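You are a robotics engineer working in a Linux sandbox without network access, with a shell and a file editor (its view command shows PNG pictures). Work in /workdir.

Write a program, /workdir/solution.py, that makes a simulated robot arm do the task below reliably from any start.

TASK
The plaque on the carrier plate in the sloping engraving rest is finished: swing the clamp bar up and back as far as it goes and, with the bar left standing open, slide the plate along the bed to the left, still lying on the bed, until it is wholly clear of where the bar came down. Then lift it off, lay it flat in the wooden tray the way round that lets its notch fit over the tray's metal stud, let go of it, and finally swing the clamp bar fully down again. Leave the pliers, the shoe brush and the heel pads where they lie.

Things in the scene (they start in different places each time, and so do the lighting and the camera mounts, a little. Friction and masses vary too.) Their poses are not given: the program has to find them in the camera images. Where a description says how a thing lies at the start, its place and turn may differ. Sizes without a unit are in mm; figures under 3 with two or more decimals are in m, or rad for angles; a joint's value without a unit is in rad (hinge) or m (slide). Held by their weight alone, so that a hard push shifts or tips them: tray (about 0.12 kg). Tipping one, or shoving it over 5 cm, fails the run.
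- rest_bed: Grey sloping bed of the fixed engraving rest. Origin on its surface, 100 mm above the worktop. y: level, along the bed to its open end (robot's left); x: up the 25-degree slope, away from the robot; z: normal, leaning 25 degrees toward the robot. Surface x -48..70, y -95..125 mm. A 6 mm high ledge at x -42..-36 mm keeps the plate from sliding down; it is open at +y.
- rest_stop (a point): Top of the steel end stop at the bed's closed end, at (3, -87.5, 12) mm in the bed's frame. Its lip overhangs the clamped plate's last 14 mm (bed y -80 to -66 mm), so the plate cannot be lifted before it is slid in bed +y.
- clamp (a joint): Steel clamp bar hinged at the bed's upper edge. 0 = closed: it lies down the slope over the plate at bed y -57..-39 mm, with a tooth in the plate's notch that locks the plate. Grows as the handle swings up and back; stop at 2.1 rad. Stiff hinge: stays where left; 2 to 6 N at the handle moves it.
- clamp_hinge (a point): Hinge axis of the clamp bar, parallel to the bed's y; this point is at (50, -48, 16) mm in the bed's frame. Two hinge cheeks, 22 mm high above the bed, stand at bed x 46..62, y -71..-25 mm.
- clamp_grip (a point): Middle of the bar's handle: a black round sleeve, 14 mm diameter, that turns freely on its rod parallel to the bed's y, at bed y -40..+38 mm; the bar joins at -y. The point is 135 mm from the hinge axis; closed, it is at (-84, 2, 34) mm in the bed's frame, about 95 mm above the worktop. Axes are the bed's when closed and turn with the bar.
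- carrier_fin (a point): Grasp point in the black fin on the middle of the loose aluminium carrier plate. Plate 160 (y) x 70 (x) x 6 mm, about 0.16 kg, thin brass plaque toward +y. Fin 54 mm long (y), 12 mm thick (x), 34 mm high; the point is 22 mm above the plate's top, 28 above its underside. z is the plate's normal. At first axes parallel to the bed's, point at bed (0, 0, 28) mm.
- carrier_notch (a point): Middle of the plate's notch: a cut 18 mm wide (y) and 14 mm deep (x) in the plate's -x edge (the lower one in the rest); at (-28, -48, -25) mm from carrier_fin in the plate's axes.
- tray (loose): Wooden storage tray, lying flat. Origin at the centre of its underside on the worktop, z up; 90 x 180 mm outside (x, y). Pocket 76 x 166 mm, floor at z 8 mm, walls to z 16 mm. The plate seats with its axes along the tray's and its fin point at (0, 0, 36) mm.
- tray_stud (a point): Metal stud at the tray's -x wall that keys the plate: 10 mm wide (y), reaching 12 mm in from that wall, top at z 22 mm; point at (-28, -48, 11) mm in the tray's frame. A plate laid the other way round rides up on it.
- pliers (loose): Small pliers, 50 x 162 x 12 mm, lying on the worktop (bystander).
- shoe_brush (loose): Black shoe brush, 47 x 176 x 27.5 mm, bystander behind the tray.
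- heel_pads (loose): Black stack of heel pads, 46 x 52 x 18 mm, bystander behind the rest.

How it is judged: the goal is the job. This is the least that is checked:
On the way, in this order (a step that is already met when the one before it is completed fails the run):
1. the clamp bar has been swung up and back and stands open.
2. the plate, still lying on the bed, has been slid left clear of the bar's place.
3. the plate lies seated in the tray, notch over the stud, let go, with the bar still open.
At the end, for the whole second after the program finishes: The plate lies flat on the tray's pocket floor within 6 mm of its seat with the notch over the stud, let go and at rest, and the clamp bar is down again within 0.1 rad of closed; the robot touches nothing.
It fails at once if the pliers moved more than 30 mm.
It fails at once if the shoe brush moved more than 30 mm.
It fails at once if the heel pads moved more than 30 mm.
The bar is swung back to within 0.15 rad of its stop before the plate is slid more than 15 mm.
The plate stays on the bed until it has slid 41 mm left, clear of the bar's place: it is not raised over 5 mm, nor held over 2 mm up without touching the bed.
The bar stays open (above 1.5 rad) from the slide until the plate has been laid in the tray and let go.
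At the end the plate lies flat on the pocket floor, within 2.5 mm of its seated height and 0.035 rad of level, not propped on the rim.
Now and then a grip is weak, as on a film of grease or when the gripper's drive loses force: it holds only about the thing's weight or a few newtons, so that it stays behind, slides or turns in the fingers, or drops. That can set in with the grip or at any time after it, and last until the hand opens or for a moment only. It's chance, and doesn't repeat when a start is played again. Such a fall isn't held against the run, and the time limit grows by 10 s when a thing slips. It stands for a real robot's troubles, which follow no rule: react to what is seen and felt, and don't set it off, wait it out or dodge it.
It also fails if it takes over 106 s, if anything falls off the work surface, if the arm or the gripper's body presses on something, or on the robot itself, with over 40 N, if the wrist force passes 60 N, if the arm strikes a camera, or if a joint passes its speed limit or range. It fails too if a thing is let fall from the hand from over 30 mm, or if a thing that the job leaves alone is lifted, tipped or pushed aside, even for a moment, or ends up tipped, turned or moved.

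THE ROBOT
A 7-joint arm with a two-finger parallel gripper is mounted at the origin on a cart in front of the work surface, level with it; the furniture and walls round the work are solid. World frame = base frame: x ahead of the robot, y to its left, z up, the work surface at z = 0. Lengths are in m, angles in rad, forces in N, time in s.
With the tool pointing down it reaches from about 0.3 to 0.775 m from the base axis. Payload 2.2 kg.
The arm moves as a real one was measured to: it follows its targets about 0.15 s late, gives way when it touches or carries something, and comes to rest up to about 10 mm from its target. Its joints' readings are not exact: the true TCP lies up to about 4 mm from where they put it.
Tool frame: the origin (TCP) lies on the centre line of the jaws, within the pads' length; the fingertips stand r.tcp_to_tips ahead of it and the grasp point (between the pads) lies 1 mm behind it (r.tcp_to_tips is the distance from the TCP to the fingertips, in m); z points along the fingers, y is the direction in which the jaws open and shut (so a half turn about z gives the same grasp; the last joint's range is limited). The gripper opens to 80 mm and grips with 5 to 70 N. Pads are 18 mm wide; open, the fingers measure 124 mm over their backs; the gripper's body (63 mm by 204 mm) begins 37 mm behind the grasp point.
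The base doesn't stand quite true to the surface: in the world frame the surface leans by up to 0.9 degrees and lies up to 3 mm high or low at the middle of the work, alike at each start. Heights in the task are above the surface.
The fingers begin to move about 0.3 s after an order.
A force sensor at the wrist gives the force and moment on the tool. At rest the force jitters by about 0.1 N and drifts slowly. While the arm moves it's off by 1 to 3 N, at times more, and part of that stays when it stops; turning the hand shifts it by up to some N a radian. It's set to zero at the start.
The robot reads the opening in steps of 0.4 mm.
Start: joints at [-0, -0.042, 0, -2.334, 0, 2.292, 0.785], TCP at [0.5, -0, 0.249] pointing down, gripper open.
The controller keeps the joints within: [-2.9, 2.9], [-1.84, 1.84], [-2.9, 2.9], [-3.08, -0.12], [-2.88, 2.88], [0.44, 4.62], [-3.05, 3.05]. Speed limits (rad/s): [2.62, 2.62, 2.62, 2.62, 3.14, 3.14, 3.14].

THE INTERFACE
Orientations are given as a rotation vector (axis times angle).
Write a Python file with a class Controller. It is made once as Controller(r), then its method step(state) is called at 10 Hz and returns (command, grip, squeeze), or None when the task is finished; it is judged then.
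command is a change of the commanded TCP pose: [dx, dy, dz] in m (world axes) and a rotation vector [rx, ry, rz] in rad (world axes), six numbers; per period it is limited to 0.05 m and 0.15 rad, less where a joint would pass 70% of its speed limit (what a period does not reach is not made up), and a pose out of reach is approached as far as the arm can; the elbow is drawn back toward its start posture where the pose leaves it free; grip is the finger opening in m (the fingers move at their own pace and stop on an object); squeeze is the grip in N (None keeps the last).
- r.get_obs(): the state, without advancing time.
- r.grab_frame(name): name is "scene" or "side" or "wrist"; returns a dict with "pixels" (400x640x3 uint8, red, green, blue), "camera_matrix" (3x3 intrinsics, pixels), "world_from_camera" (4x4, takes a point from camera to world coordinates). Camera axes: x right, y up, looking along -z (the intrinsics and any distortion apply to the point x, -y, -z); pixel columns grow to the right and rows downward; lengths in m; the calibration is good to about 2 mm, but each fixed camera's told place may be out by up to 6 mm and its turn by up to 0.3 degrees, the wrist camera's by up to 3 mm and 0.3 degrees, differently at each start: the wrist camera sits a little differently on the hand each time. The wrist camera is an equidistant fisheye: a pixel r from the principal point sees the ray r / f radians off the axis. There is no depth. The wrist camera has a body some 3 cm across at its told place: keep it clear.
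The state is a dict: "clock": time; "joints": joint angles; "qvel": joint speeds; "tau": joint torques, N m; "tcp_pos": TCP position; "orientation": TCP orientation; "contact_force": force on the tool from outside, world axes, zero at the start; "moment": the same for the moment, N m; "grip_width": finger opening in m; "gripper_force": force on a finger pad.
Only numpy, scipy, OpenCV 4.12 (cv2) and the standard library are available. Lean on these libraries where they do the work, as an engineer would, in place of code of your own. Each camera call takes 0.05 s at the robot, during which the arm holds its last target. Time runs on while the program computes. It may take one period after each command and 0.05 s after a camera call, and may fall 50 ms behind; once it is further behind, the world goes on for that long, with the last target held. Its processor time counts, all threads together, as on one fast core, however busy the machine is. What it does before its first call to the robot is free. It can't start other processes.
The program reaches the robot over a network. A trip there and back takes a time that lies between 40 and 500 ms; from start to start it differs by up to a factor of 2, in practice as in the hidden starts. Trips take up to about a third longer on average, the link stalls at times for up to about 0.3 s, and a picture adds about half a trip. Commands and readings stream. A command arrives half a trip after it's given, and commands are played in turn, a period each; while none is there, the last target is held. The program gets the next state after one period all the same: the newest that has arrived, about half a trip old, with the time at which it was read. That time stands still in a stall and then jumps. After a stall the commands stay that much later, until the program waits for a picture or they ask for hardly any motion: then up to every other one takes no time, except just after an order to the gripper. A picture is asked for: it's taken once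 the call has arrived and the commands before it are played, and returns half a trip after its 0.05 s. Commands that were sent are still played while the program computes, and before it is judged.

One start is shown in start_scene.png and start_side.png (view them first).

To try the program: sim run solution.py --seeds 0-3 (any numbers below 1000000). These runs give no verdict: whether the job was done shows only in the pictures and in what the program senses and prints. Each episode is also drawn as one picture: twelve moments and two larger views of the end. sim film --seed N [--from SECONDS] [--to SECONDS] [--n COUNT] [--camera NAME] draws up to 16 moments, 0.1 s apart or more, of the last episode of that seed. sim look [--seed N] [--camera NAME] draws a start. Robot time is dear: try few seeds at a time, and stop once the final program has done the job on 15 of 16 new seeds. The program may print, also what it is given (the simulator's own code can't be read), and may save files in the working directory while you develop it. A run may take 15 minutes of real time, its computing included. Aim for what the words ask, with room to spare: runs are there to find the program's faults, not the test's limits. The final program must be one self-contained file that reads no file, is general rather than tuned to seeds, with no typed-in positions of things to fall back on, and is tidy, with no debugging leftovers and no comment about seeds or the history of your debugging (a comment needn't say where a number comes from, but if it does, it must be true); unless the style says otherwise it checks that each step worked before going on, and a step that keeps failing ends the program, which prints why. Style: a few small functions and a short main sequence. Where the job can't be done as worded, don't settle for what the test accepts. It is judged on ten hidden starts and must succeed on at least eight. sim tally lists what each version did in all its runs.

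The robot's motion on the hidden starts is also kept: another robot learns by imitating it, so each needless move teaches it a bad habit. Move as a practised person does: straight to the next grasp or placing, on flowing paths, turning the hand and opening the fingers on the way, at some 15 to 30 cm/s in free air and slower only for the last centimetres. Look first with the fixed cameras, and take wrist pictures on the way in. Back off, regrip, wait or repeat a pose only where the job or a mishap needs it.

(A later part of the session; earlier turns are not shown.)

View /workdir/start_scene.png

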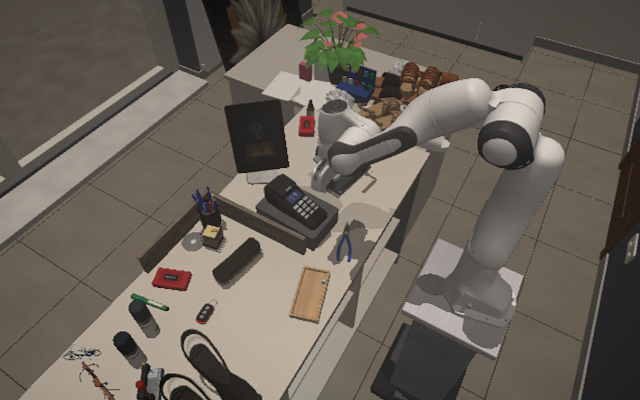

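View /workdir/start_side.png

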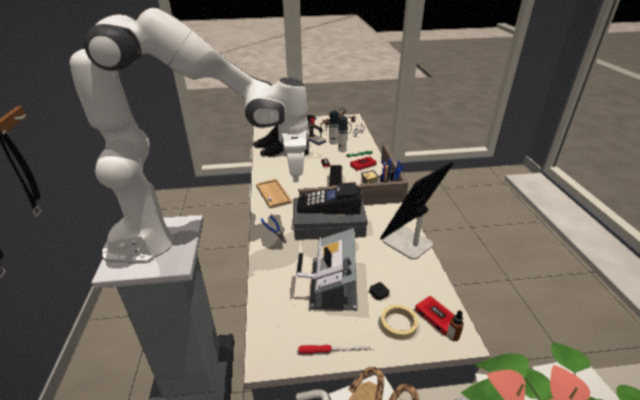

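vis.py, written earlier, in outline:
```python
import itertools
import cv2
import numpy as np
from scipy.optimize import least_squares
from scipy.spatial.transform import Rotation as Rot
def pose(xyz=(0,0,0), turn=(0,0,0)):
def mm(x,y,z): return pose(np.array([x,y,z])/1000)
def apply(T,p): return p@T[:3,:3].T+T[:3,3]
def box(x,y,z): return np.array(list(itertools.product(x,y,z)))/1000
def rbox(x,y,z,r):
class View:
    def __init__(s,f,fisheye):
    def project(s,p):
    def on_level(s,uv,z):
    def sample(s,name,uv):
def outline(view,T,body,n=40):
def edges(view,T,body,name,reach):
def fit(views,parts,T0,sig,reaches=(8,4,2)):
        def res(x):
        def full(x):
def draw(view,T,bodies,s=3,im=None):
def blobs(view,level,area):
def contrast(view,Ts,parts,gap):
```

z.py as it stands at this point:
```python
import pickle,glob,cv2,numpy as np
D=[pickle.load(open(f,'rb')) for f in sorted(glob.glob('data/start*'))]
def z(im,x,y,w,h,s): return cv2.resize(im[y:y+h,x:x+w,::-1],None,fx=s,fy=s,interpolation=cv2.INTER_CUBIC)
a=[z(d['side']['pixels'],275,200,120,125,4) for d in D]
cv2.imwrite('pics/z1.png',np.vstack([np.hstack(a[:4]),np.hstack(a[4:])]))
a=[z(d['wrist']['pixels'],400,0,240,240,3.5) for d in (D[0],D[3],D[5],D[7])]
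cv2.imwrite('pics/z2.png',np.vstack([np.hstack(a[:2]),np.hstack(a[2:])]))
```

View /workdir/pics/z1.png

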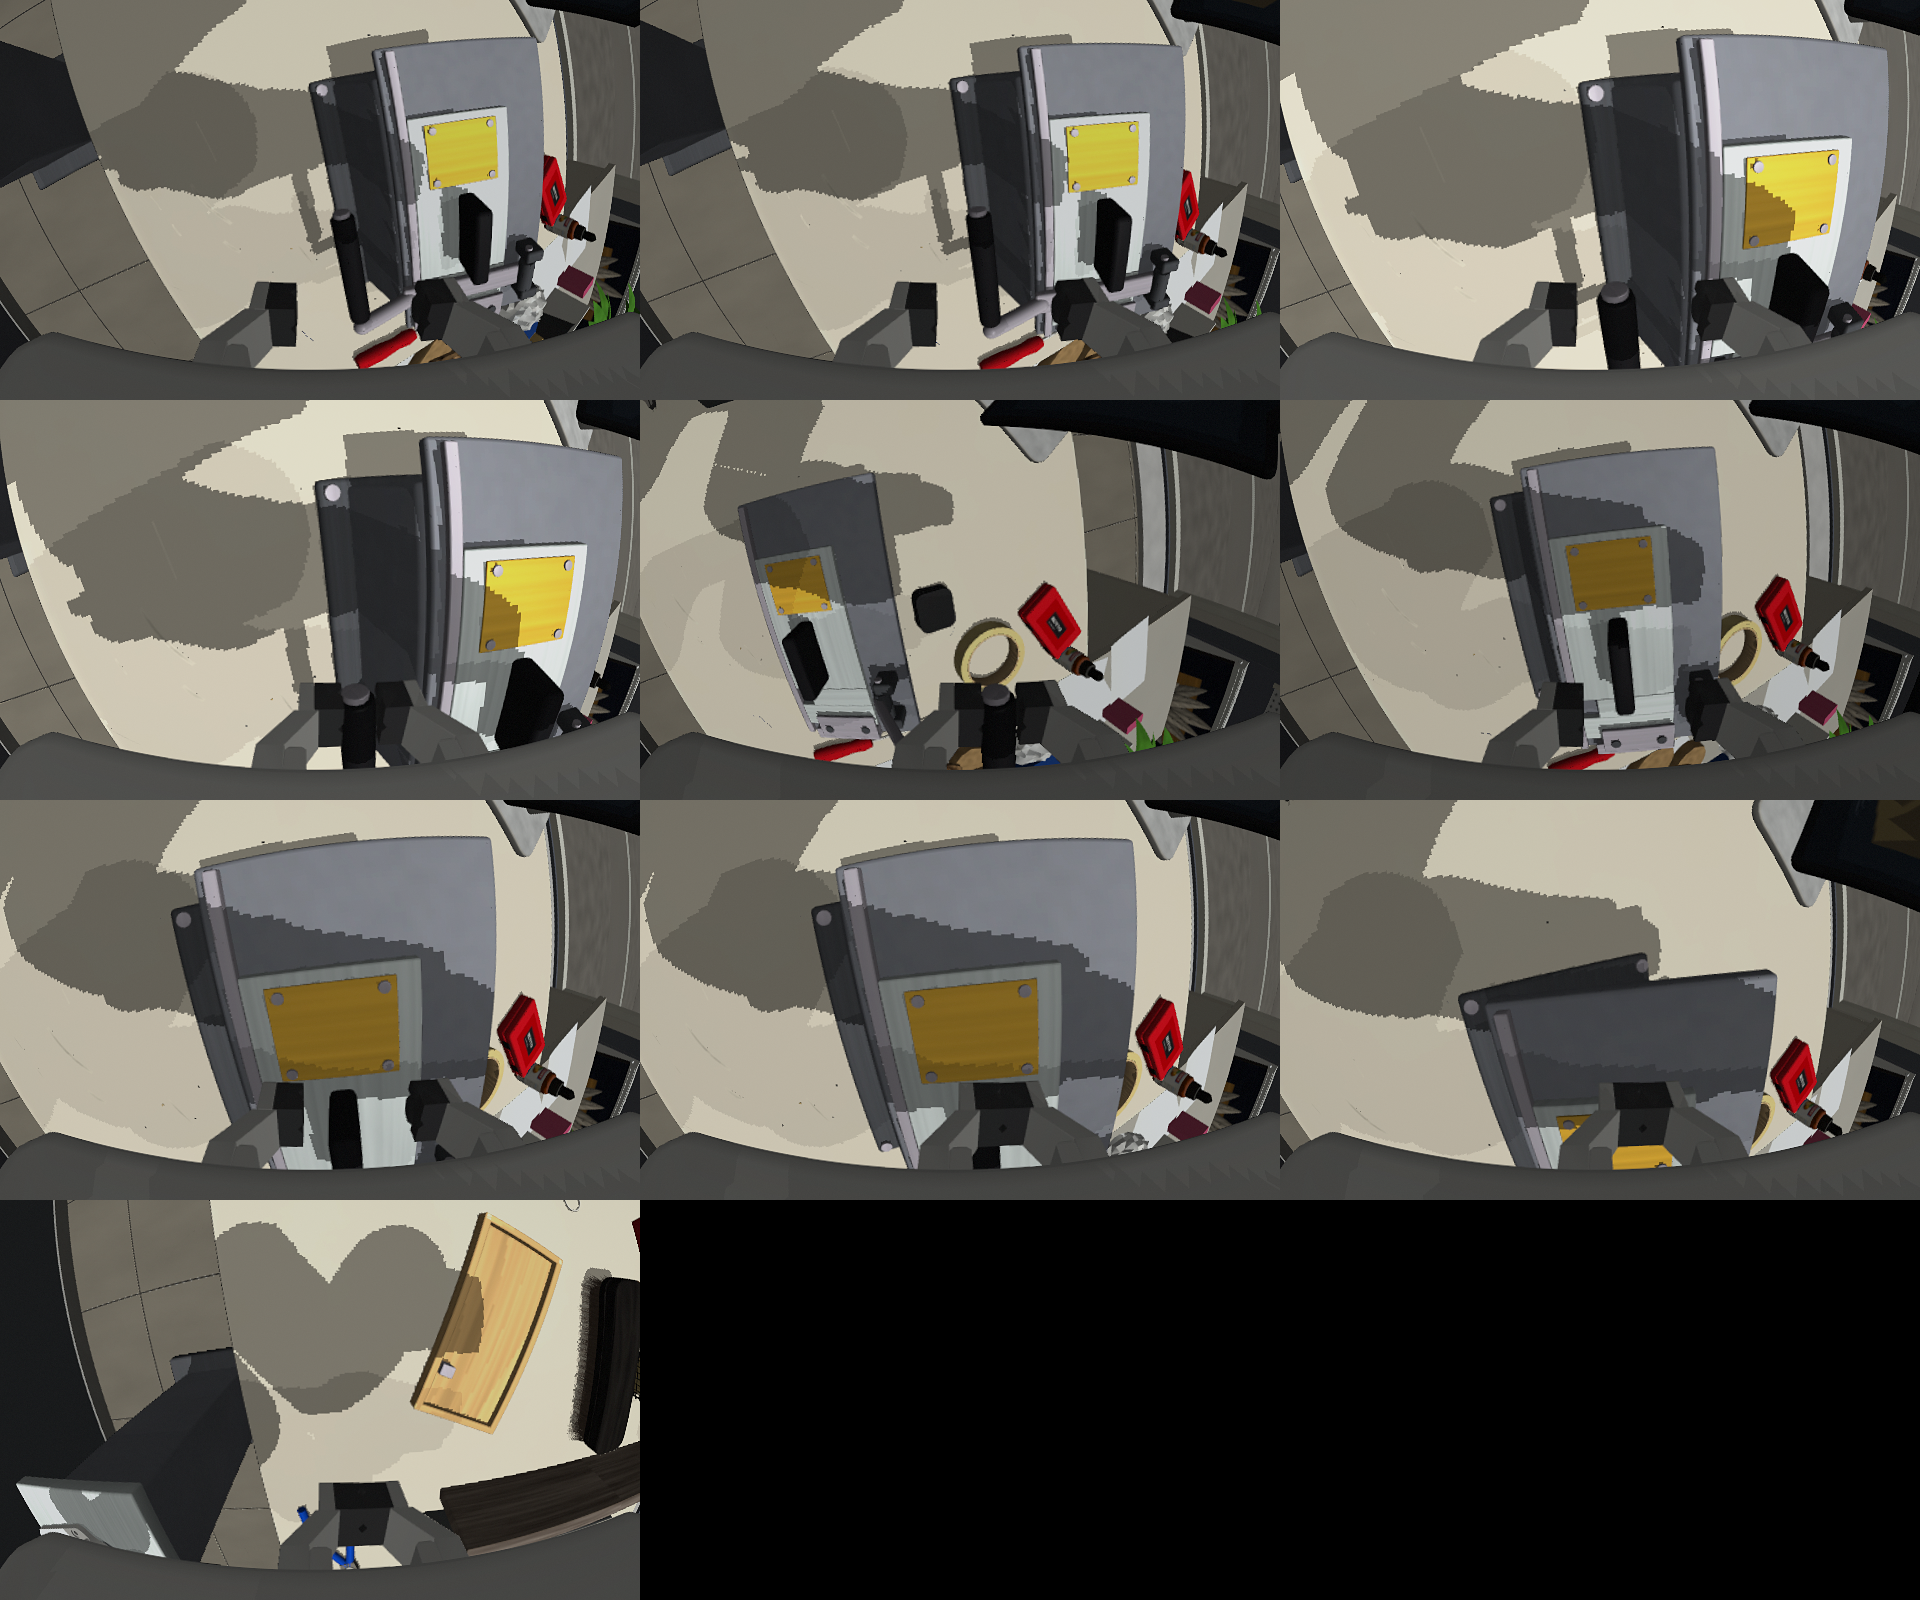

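```bash
cd /workdir; cat > a2.py <<'E'
from vis import *
import pickle
log,fr=pickle.load(open('data/ex1.pkl','rb'))
np.set_printoptions(precision=2,suppress=True,linewidth=200)
DH=[(0,.333,0),(0,0,-1),(0,.316,1),(.0825,0,1),(-.0825,.384,-1),(0,0,1),(.088,0,1)]
def fk(q):
    T=np.eye(4)
    for (a,d,al),t in zip(DH,q): T=T@pose((a,0,0),(al*np.pi/2,0,0))@pose((0,0,d),(0,0,t))
    return T
for i,(tag,st,c,g) in enumerate(log):
    if i<24 or i%6==0:
        X=inv(fk(st['joints']))@pose(st['tcp_pos'],st['orientation'])
        print(f"{tag:6.6} {st['clock']:.2f}",st['joints'],st['qvel'],X[:3,3]*1000,Rot.from_matrix(X[:3,:3]).as_rotvec())
for t,n,f,o in fr:
    if n=='wrist': print(t,o['clock'],(inv(pose(o['tcp_pos'],o['orientation']))@f['world_from_camera'])[:3,3]*1000)
E
python3 a2.py
```

```text
approa 0.00 [-0.   -0.04  0.   -2.34  0.    2.29  0.79] [-0. -0.  0. -0.  0. -0. -0.] [ -0.   -0.  211.2] [ 0.   -0.   -0.79]
approa 0.87 [-0.   -0.04  0.   -2.34 -0.    2.29  0.79] [ 0.  0.  0.  0. -0. -0. -0.] [ -0.   -0.  211.2] [ 0.   -0.   -0.79]
approa 0.98 [-0.   -0.04  0.   -2.34 -0.    2.29  0.79] [ 0. -0. -0. -0.  0. -0. -0.] [ -0.   -0.  211.2] [ 0.   -0.   -0.79]
approa 1.08 [-0.   -0.04 -0.   -2.34  0.    2.29  0.79] [ 0.   -0.   -0.01 -0.02 -0.   -0.   -0.04] [ -0.   -0.  211.2] [ 0.   -0.   -0.79]
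approa 1.17 [-0.   -0.04 -0.   -2.34 -0.    2.29  0.77] [-0.02  0.   -0.06 -0.05 -0.03 -0.   -0.26] [ -0.   -0.  211.2] [ 0.   -0.   -0.79]
approa 1.27 [-0.01 -0.04 -0.01 -2.35 -0.01  2.3   0.73] [-0.09 -0.   -0.12 -0.14 -0.15  0.2  -0.55] [ -0.   -0.  211.2] [ 0.   -0.   -0.79]
approa 1.37 [-0.02 -0.04 -0.03 -2.37 -0.03  2.33  0.66] [-0.15  0.   -0.17 -0.24 -0.22  0.39 -0.83] [ -0.   -0.  211.2] [ 0.   -0.   -0.79]
approa 1.48 [-0.04 -0.04 -0.05 -2.4  -0.05  2.38  0.56] [-0.2  -0.   -0.22 -0.32 -0.26  0.56 -1.09] [ -0.   -0.  211.2] [ 0.   -0.   -0.79]
approa 1.57 [-0.06 -0.04 -0.07 -2.43 -0.08  2.44  0.44] [-0.21  0.   -0.23 -0.35 -0.23  0.65 -1.22] [ -0.   -0.  211.2] [ 0.   -0.   -0.79]
approa 1.68 [-0.08 -0.04 -0.1  -2.47 -0.1   2.52  0.31] [-0.21 -0.   -0.24 -0.34 -0.17  0.7  -1.3 ] [ -0.   -0.  211.2] [ 0.    0.   -0.79]
approa 1.77 [-0.1  -0.04 -0.12 -2.5  -0.11  2.58  0.18] [-0.21  0.   -0.24 -0.33 -0.08  0.71 -1.4 ] [ -0.   -0.  211.2] [ 0.    0.   -0.79]
approa 1.88 [-0.12 -0.04 -0.15 -2.54 -0.11  2.66  0.02] [-0.21  0.   -0.26 -0.32 -0.    0.71 -1.52] [  0.   -0.  211.2] [ 0.    0.   -0.79]
approa 1.98 [-0.14 -0.04 -0.17 -2.57 -0.11  2.73 -0.13] [-0.2   0.04 -0.27 -0.28  0.13  0.71 -1.65] [  0.   -0.  211.2] [ 0.    0.   -0.79]
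approa 2.07 [-0.16 -0.03 -0.19 -2.59 -0.08  2.79 -0.28] [-0.14  0.11 -0.26 -0.22  0.6   0.68 -1.98] [  0.   -0.  211.2] [ 0.    0.   -0.79]
approa 2.16 [-0.17 -0.02 -0.22 -2.6  -0.01  2.85 -0.47] [-0.1   0.18 -0.18 -0.11  1.03  0.55 -2.15] [  0.   -0.  211.2] [ 0.    0.   -0.79]
approa 2.27 [-0.18  0.   -0.23 -2.61  0.12  2.9  -0.71] [-0.09  0.2  -0.03  0.    1.35  0.37 -2.19] [  0.   -0.  211.2] [ 0.    0.   -0.79]
approa 2.27 [-0.18  0.   -0.23 -2.61  0.12  2.9  -0.71] [-0.09  0.2  -0.03  0.    1.35  0.37 -2.19] [  0.   -0.  211.2] [ 0.    0.   -0.79]
approa 2.48 [-0.2   0.04 -0.22 -2.6   0.42  2.95 -1.15] [-0.22  0.17  0.12  0.11  1.47  0.1  -2.18] [  0.   -0.  211.2] [ 0.    0.   -0.79]
approa 2.58 [-0.22  0.05 -0.21 -2.59  0.54  2.95 -1.34] [-0.3   0.15  0.22  0.15  1.11  0.01 -1.73] [  0.   -0.  211.2] [ 0.    0.   -0.79]
approa 2.94 [-0.34  0.1  -0.12 -2.54  0.79  2.95 -1.76] [-0.08  0.04  0.11  0.04  0.08 -0.   -0.19] [  0.   -0.  211.2] [ 0.    0.   -0.79]
approa 3.02 [-0.34  0.1  -0.11 -2.54  0.79  2.95 -1.77] [-0.01  0.    0.05  0.02  0.02  0.   -0.05] [  0.   -0.  211.2] [ 0.    0.   -0.79]
approa 3.15 [-0.34  0.1  -0.11 -2.54  0.79  2.95 -1.77] [-0.04  0.    0.05 -0.    0.   -0.   -0.01] [  0.   -0.  211.2] [ 0.    0.   -0.79]
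approa 3.24 [-0.35  0.1  -0.1  -2.54  0.79  2.95 -1.77] [-0.08 -0.    0.07  0.   -0.    0.   -0.01] [  0.   -0.  211.2] [ 0.    0.   -0.79]
approa 3.33 [-0.36  0.1  -0.09 -2.54  0.79  2.95 -1.77] [-0.08 -0.    0.07  0.   -0.    0.   -0.  ] [  0.   -0.  211.2] [ 0.    0.   -0.79]
approa 3.44 [-0.37  0.1  -0.09 -2.54  0.79  2.95 -1.77] [-0.08 -0.    0.08  0.    0.    0.    0.  ] [  0.   -0.  211.2] [ 0.    0.   -0.79]
down   4.33 [-0.42  0.1  -0.03 -2.54  0.79  2.95 -1.77] [-0.01 -0.    0.01  0.   -0.   -0.    0.  ] [  0.   -0.  211.2] [ 0.    0.   -0.79]
down   4.92 [-0.48  0.19  0.05 -2.49  0.89  2.99 -1.86] [-0.19  0.36  0.27  0.21  0.34  0.17 -0.32] [  0.   -0.  211.2] [ 0.    0.   -0.79]
down   5.53 [-0.59  0.33  0.19 -2.4   0.98  3.06 -1.96] [-0.11  0.01  0.11  0.01 -0.    0.03 -0.  ] [  0.   -0.  211.2] [ 0.    0.   -0.79]
close  6.38 [-0.66  0.34  0.26 -2.4   0.96  3.08 -1.96] [-0.03  0.01  0.03 -0.   -0.01  0.    0.  ] [  0.   -0.  211.2] [ 0.    0.   -0.79]
close  6.95 [-0.69  0.34  0.29 -2.41  0.92  3.09 -1.93] [-0.09  0.    0.06 -0.1  -0.11  0.02  0.06] [  0.   -0.  211.2] [ 0.    0.   -0.79]
swing  7.81 [-0.75  0.34  0.34 -2.43  0.84  3.1  -1.88] [-0.02  0.    0.02 -0.01 -0.08  0.    0.07] [  0.   -0.  211.2] [-0.    0.   -0.79]
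swing  8.41 [-0.75  0.24  0.32 -2.48  0.71  3.05 -1.74] [ 0.07 -0.37 -0.12 -0.11 -0.23 -0.24  0.26] [  0.   -0.  211.2] [ 0.    0.   -0.79]
swing  8.98 [-0.68  0.07  0.22 -2.47  0.49  2.89 -1.51] [ 0.11 -0.17 -0.13  0.18 -0.36 -0.27  0.39] [  0.   -0.  211.2] [-0.    0.   -0.79]
swing  9.62 [-0.62  0.08  0.17 -2.3   0.32  2.75 -1.31] [ 0.09  0.16 -0.05  0.34 -0.22 -0.17  0.25] [  0.   -0.  211.2] [-0.    0.   -0.79]
swing  10.21 [-0.56  0.21  0.14 -2.07  0.21  2.67 -1.19] [ 0.1   0.29 -0.04  0.4  -0.13 -0.1   0.16] [  0.    0.  211.2] [ 0.    0.   -0.79]
swing  10.82 [-0.53  0.29  0.13 -1.97  0.19  2.64 -1.15] [ 0.01 -0.   -0.01  0.   -0.   -0.    0.  ] [  0.   -0.  211.2] [-0.    0.   -0.79]
open   11.95 [-0.53  0.29  0.12 -1.97  0.19  2.64 -1.15] [ 0.   -0.   -0.01  0.   -0.   -0.    0.  ] [  0.    0.  211.2] [ 0.    0.   -0.79]
tofin  12.54 [-0.52  0.3   0.12 -1.95  0.19  2.64 -1.14] [ 0.01  0.   -0.01  0.   -0.    0.    0.  ] [  0.   -0.  211.2] [-0.    0.   -0.79]
tofin  13.15 [-0.52  0.23  0.1  -1.99  0.19  2.61 -1.14] [-0.01 -0.33 -0.06 -0.44 -0.   -0.01  0.01] [  0.   -0.  211.2] [ 0.    0.   -0.79]
tofin  13.75 [-0.55  0.16  0.1  -2.3   0.33  2.79 -1.3 ] [-0.03  0.03  0.04 -0.33  0.31  0.37 -0.34] [  0.   -0.  211.2] [ 0.    0.   -0.79]
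tofin  14.35 [-0.56  0.17  0.12 -2.34  0.38  2.86 -1.37] [-0.01 -0.    0.01 -0.    0.    0.   -0.  ] [  0.   -0.  211.2] [ 0.    0.   -0.79]
tofin  15.42 [-0.57  0.2   0.13 -2.34  0.39  2.88 -1.37] [ 0.    0.17  0.04  0.02  0.01  0.16 -0.01] [  0.   -0.  211.2] [ 0.    0.   -0.79]
tofin  16.02 [-0.57  0.34  0.15 -2.28  0.39  2.96 -1.37] [-0.02  0.27  0.04  0.15 -0.    0.13  0.  ] [  0.   -0.  211.2] [ 0.    0.   -0.79]
tofin  16.62 [-0.59  0.38  0.17 -2.25  0.39  2.98 -1.37] [-0.03 -0.    0.03 -0.   -0.    0.    0.  ] [  0.   -0.  211.2] [-0.    0.   -0.79]
close  17.53 [-0.61  0.38  0.19 -2.25  0.37  2.98 -1.37] [-0.02 -0.    0.02  0.   -0.03  0.   -0.  ] [  0.   -0.  211.2] [-0.    0.   -0.79]
slide  18.14 [-0.62  0.39  0.2  -2.25  0.35  2.98 -1.37] [-0.02  0.    0.02 -0.   -0.03  0.    0.02] [  0.    0.  211.2] [-0.    0.   -0.79]
slide  18.98 [-0.63  0.39  0.22 -2.25  0.33  2.99 -1.34] [ 0.    0.    0.06 -0.04 -0.06  0.04  0.1 ] [  0.   -0.  211.2] [ 0.    0.   -0.79]
slide  19.57 [-0.58  0.39  0.23 -2.28  0.3   3.03 -1.26] [ 0.09  0.    0.   -0.05 -0.05  0.06  0.13] [  0.   -0.  211.2] [ 0.    0.   -0.79]
slide  20.18 [-0.56  0.39  0.22 -2.29  0.28  3.04 -1.22] [-0.   -0.   -0.   -0.   -0.03  0.    0.03] [  0.   -0.  211.2] [ 0.    0.   -0.79]
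lift   21.02 [-0.56  0.38  0.22 -2.3   0.26  3.04 -1.2 ] [ 0.   -0.09 -0.   -0.05 -0.    0.    0.01] [  0.   -0.  211.2] [ 0.    0.   -0.79]
lift   21.60 [-0.48  0.22  0.19 -2.4   0.17  2.95 -1.06] [ 0.48 -0.42 -0.21 -0.23 -0.44 -0.47  0.65] [  0.   -0.  211.2] [ 0.    0.   -0.79]
lift   22.23 [-0.27 -0.01  0.16 -2.48  0.01  2.59 -0.75] [ 0.25 -0.28  0.1  -0.01 -0.02 -0.61  0.32] [  0.   -0.  211.2] [ 0.    0.   -0.79]
lift   22.82 [-0.12 -0.11  0.24 -2.47  0.01  2.34 -0.56] [ 0.26  0.    0.15 -0.   -0.   -0.06  0.39] [  0.   -0.  211.2] [ 0.    0.   -0.79]
lift   23.41 [ 0.05 -0.04  0.32 -2.46  0.01  2.36 -0.32] [0.29 0.22 0.1  0.12 0.   0.1  0.42] [  0.   -0.  211.2] [ 0.    0.   -0.79]
lift   24.02 [ 0.23  0.12  0.35 -2.34 -0.04  2.41 -0.06] [ 0.23  0.25 -0.    0.21 -0.1   0.02  0.31] [  0.   -0.  211.2] [ 0.    0.   -0.79]
lift   24.61 [ 0.3   0.16  0.3  -2.3  -0.05  2.41 -0.02] [ 0.11  0.   -0.1   0.    0.   -0.   -0.  ] [  0.   -0.  211.2] [ 0.    0.   -0.79]
 0.725 [ 77.39 -15.99 -82.89]
approach 2.85 [ 85.11 -12.23 -85.27]
approach 4.125 [ 77.34 -16.02 -82.89]
down 6.2833 [ 77.92 -15.71 -83.18]
close 7.5167 [ 77.4  -16.01 -82.88]
swing 11.4083 [ 77.37 -15.99 -82.92]
tofin 14.5833 [ 77.4  -16.   -82.88]
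tofin 17.1333 [ 77.53 -15.93 -82.79]
close 18.3833 [ 77.44 -16.04 -82.91]
slide 20.525 [ 77.2  -16.02 -82.93]
lift 25.0583 [ 77.36 -16.07 -83.07]
```

```bash
cd /workdir; cat > a3.py <<'E'
from vis import *
import pickle
log,fr=pickle.load(open('data/ex1.pkl','rb'))
np.set_printoptions(precision=2,suppress=True,linewidth=200)
T0=pose((.5578,-.2922,.0971),(0,0,-.0775))@SLOPE
out=[]
for i in (2,3,4,5,7,9,11):
    v=View(fr[i][2],1)
    parts=REST if i<5 else REST[:2]
    T,q=fit([v],parts,T0,[.01,.01,.01,.003,.003,.03],(8,4,2))
    X=inv(T0)@T; print(i,q,X[:3,3]*1000,np.degrees(Rot.from_matrix(X[:3,:3]).as_rotvec()))
    if i in (4,9,11):
        x,y=np.meshgrid(np.arange(-55,80,.2),np.arange(130,-50,-.2))
        uv=v.project(apply(T,np.stack([x,y,x*0+6],-1)/1000)).astype(np.float32)
        im=cv2.remap(v.px[...,::-1].copy(),uv,None,cv2.INTER_CUBIC)
        for a in (-35,-25,25,35,70,-48): im[::6,int((a+55)*5)]=(0,0,255)
        for a in (34,74,80,125): im[int((130-a)*5),::6]=(0,0,255)
        out.append(im)
    if i==4: cv2.imwrite('pics/z2.png',draw(v,T,[b for b,_ in parts],4)[300:1400,1100:2300])
cv2.imwrite('pics/z1.png',np.hstack(out))
E
python3 a3.py
```

View /workdir/pics/z1.png

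View /workdir/pics/z2.png

```text
2 0.7416666666666667 [-1.94 -4.95 -0.96] [-0.03  0.05 -0.66]
3 0.7166666666666667 [-0.12 -0.08 -0.16] [ 0.02 -0.13 -0.09]
4 0.725 [-0.07  0.05 -0.06] [ 0.01 -0.12 -0.07]
5 0.4375 [-3.85  3.12  4.99] [-0.04  0.01 -1.17]
7 0.6875 [-3.94 -1.03 -0.52] [ 0.02  0.09 -0.83]
9 0.775 [-1.43  2.24  1.96] [-0.01 -0.01 -0.1 ]
11 0.5625 [-1.51  2.39  2.39] [-0.02 -0.   -0.11]
```

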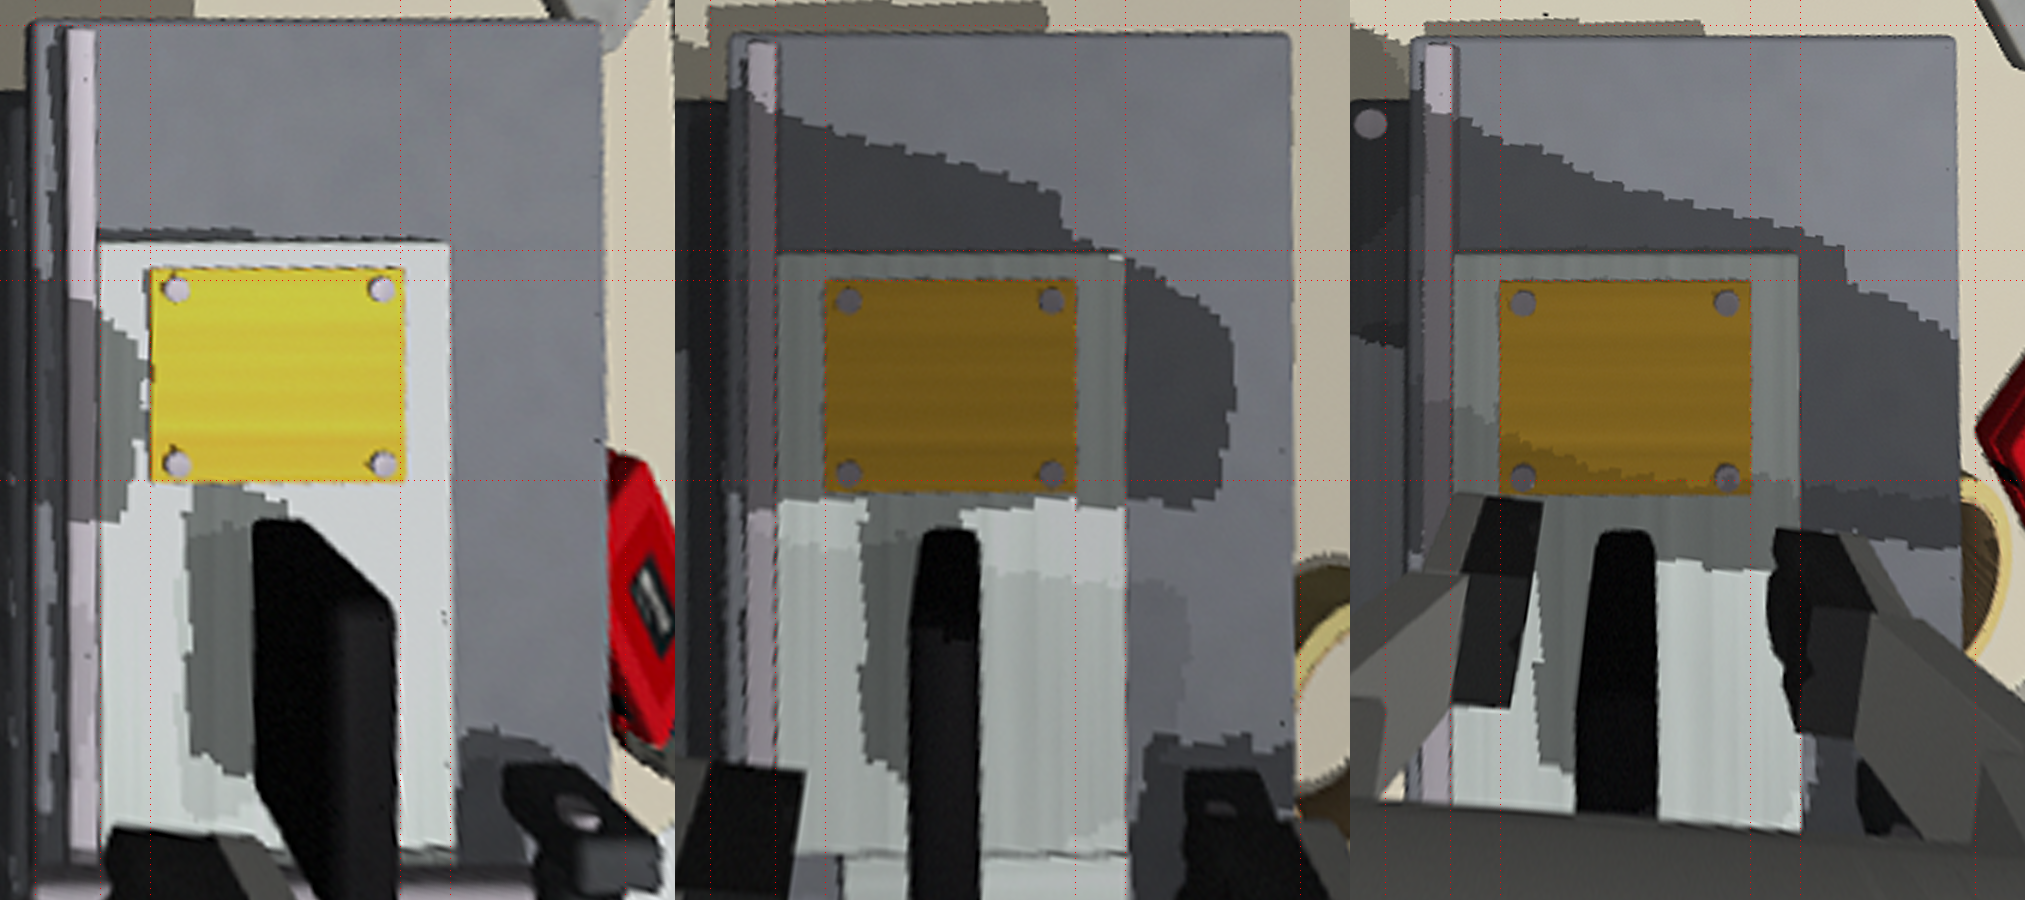

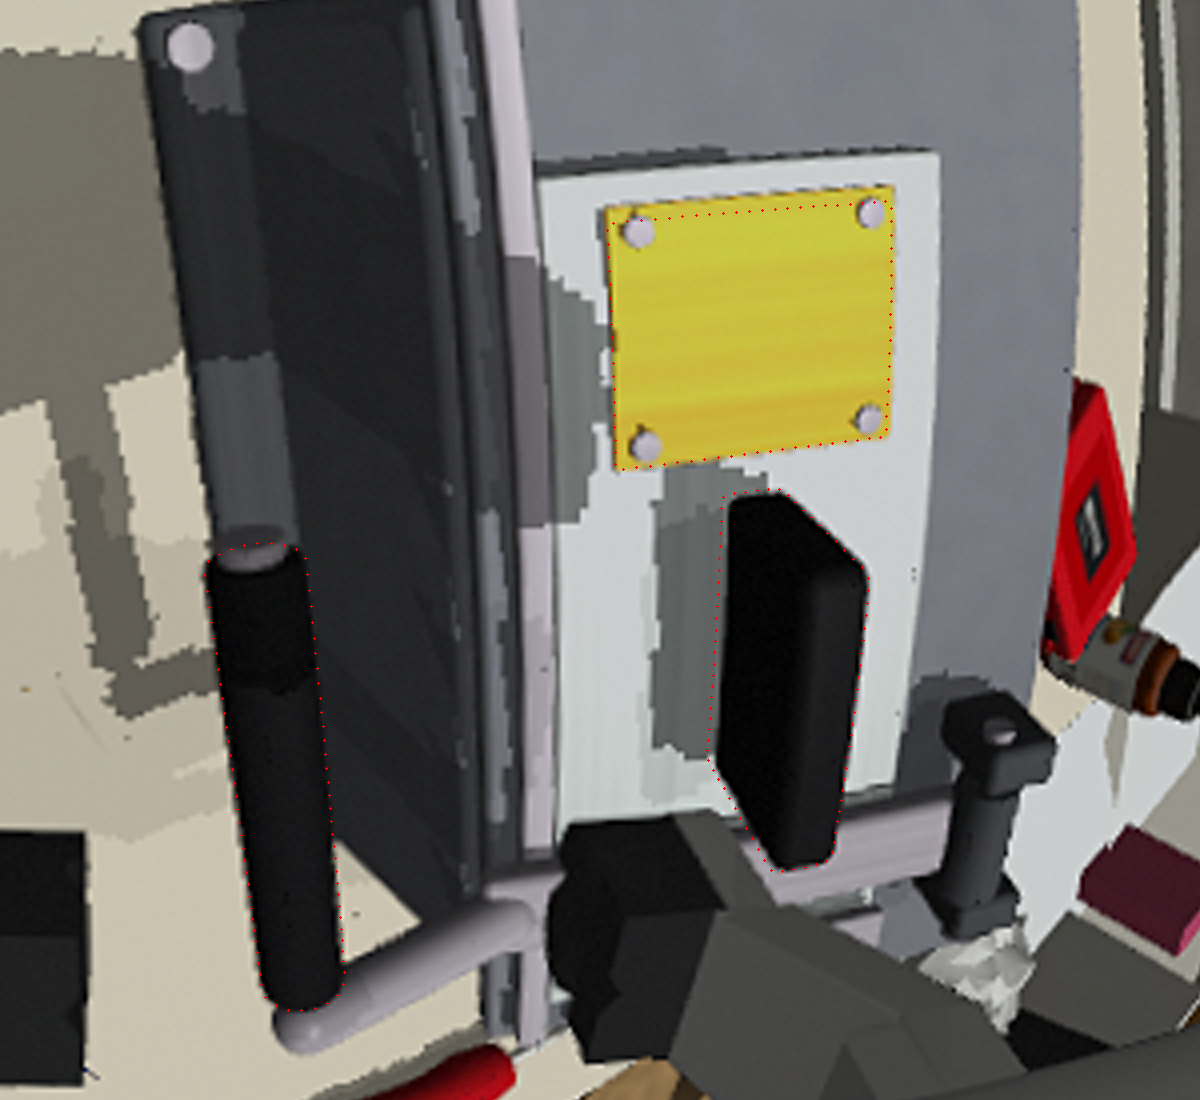

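```bash
cd /workdir; cat > z.py <<'E'
import pickle,glob,cv2,numpy as np
d=pickle.load(open(sorted(glob.glob('data/start*'))[4],'rb'))
def z(im,x,y,w,h,s): return cv2.resize(im[y:y+h,x:x+w,::-1],None,fx=s,fy=s,interpolation=cv2.INTER_CUBIC)
cv2.imwrite('pics/z1.png',np.hstack([z(d['side']['pixels'],270,120,200,200,5),z(d['scene']['pixels'],170,80,200,200,5)]))
E
python3 z.py
cat > ik.py <<'E'
from vis import *
from scipy.ndimage import uniform_filter1d
np.set_printoptions(precision=2,suppress=True,linewidth=200)
DH=[(0,.333,0),(0,0,-1),(0,.316,1),(.0825,0,1),(-.0825,.384,-1),(0,0,1),(.088,0,1)]
def fk(q):
    T=np.eye(4);A=[]
    for (a,d,al),t in zip(DH,q): T=T@pose((a,0,0),(al*np.pi/2,0,0))@pose((0,0,d),(0,0,t));A.append(T)
    T=T@pose((0,0,.2112),(0,0,-np.pi/4))
    return T,np.array([np.r_[np.cross(a[:3,2],T[:3,3]-a[:3,3]),a[:3,2]] for a in A]).T
q0=np.array([0,-.042,0,-2.334,0,2.292,.785])
HAND=np.eye(4); HAND[:3,:3]=[[0,1,0],[1,0,0],[0,0,-1]]
def sim(way,w,q=q0):
    q=q.copy();S=fk(q)[0];R0=S[:3,:3]; X=[np.r_[S[:3,3],0,0,0]]; t=[0]
    for T,v in way:
        X.append(np.r_[T[:3,3],Rot.from_matrix(T[:3,:3]@R0.T).as_rotvec()]); d=X[-1]-X[-2]
        t.append(t[-1]+max(np.linalg.norm(d[:3])/v,np.linalg.norm(d[3:])/w,1e-3))
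    u=np.arange(-.2,t[-1]+.3,.02)
    P=uniform_filter1d(np.stack([np.interp(u,t,k) for k in np.array(X).T],1),21,axis=0,mode='nearest');pk=0
    for p in P[5::5]:
        qa=q.copy()
        for _ in range(3):
            T,J=fk(q); e=np.r_[p[:3]-T[:3,3],Rot.from_matrix(Rot.from_rotvec(p[3:]).as_matrix()@R0@T[:3,:3].T).as_rotvec()]
            Ji=np.linalg.pinv(J); q+=Ji@e+(np.eye(7)-Ji@J)@(q0-q)*.02
        pk=np.maximum(pk,abs(q-qa)*10/np.array([2.62]*4+[3.14]*3))
    return q,pk,t[-1]
if __name__=='__main__':
  B=pose((.5566,-.294,.097),(0,0,-.08))@SLOPE
  print(sim([(B@mm(-84,2,100)@HAND,.25)],1.1))
  for x,y,a in itertools.product((.53,.62),(-.21,-.33),(-.25,.25)):
    B=pose((x,y,.097),(0,0,a))@SLOPE; G=B@mm(-84,2,34)@pose(turn=(0,np.radians(11),0))
    q,pk,t=sim([(G@mm(0,0,65)@HAND,.25)],1.0);q2,pk2,t2=sim([(G@HAND,.1)],1.0,q)
    print(x,y,a,q2,pk.max().round(2),pk2.max().round(2),round(t,2))
E
python3 ik.py
```

View /workdir/pics/z1.png

```text
(array([-0.48,  0.16, -0.02, -2.47,  1.03,  2.94, -2.19]), array([0.32, 0.14, 0.24, 0.14, 0.81, 0.24, 1.17]), np.float64(1.4009897917522247))
0.53 -0.21 -0.25 [-0.43  0.24  0.06 -2.61  0.24  3.09 -1.15] 0.56 0.18 1.34
0.53 -0.21 0.25 [-0.51  0.27  0.07 -2.48  0.61  2.9  -2.07] 0.61 0.15 1.83
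0.53 -0.33 -0.25 [-0.69  0.34  0.1  -2.41  0.28  2.97 -1.41] 0.67 0.12 1.34
0.53 -0.33 0.25 [-0.8   0.4   0.12 -2.25  0.42  2.77 -2.11] 0.6 0.1 1.83
0.62 -0.21 -0.25 [-0.47  0.39  0.12 -2.33 -0.09  2.97 -0.81] 0.47 0.11 1.34
0.62 -0.21 0.25 [-0.69  0.44  0.26 -2.24  0.16  2.85 -1.65] 0.51 0.11 1.83
0.62 -0.33 -0.25 [-0.69  0.5   0.16 -2.15 -0.    2.87 -1.09] 0.55 0.1 1.34
0.62 -0.33 0.25 [-0.86  0.57  0.26 -2.    0.12  2.7  -1.79] 0.53 0.09 1.83
```

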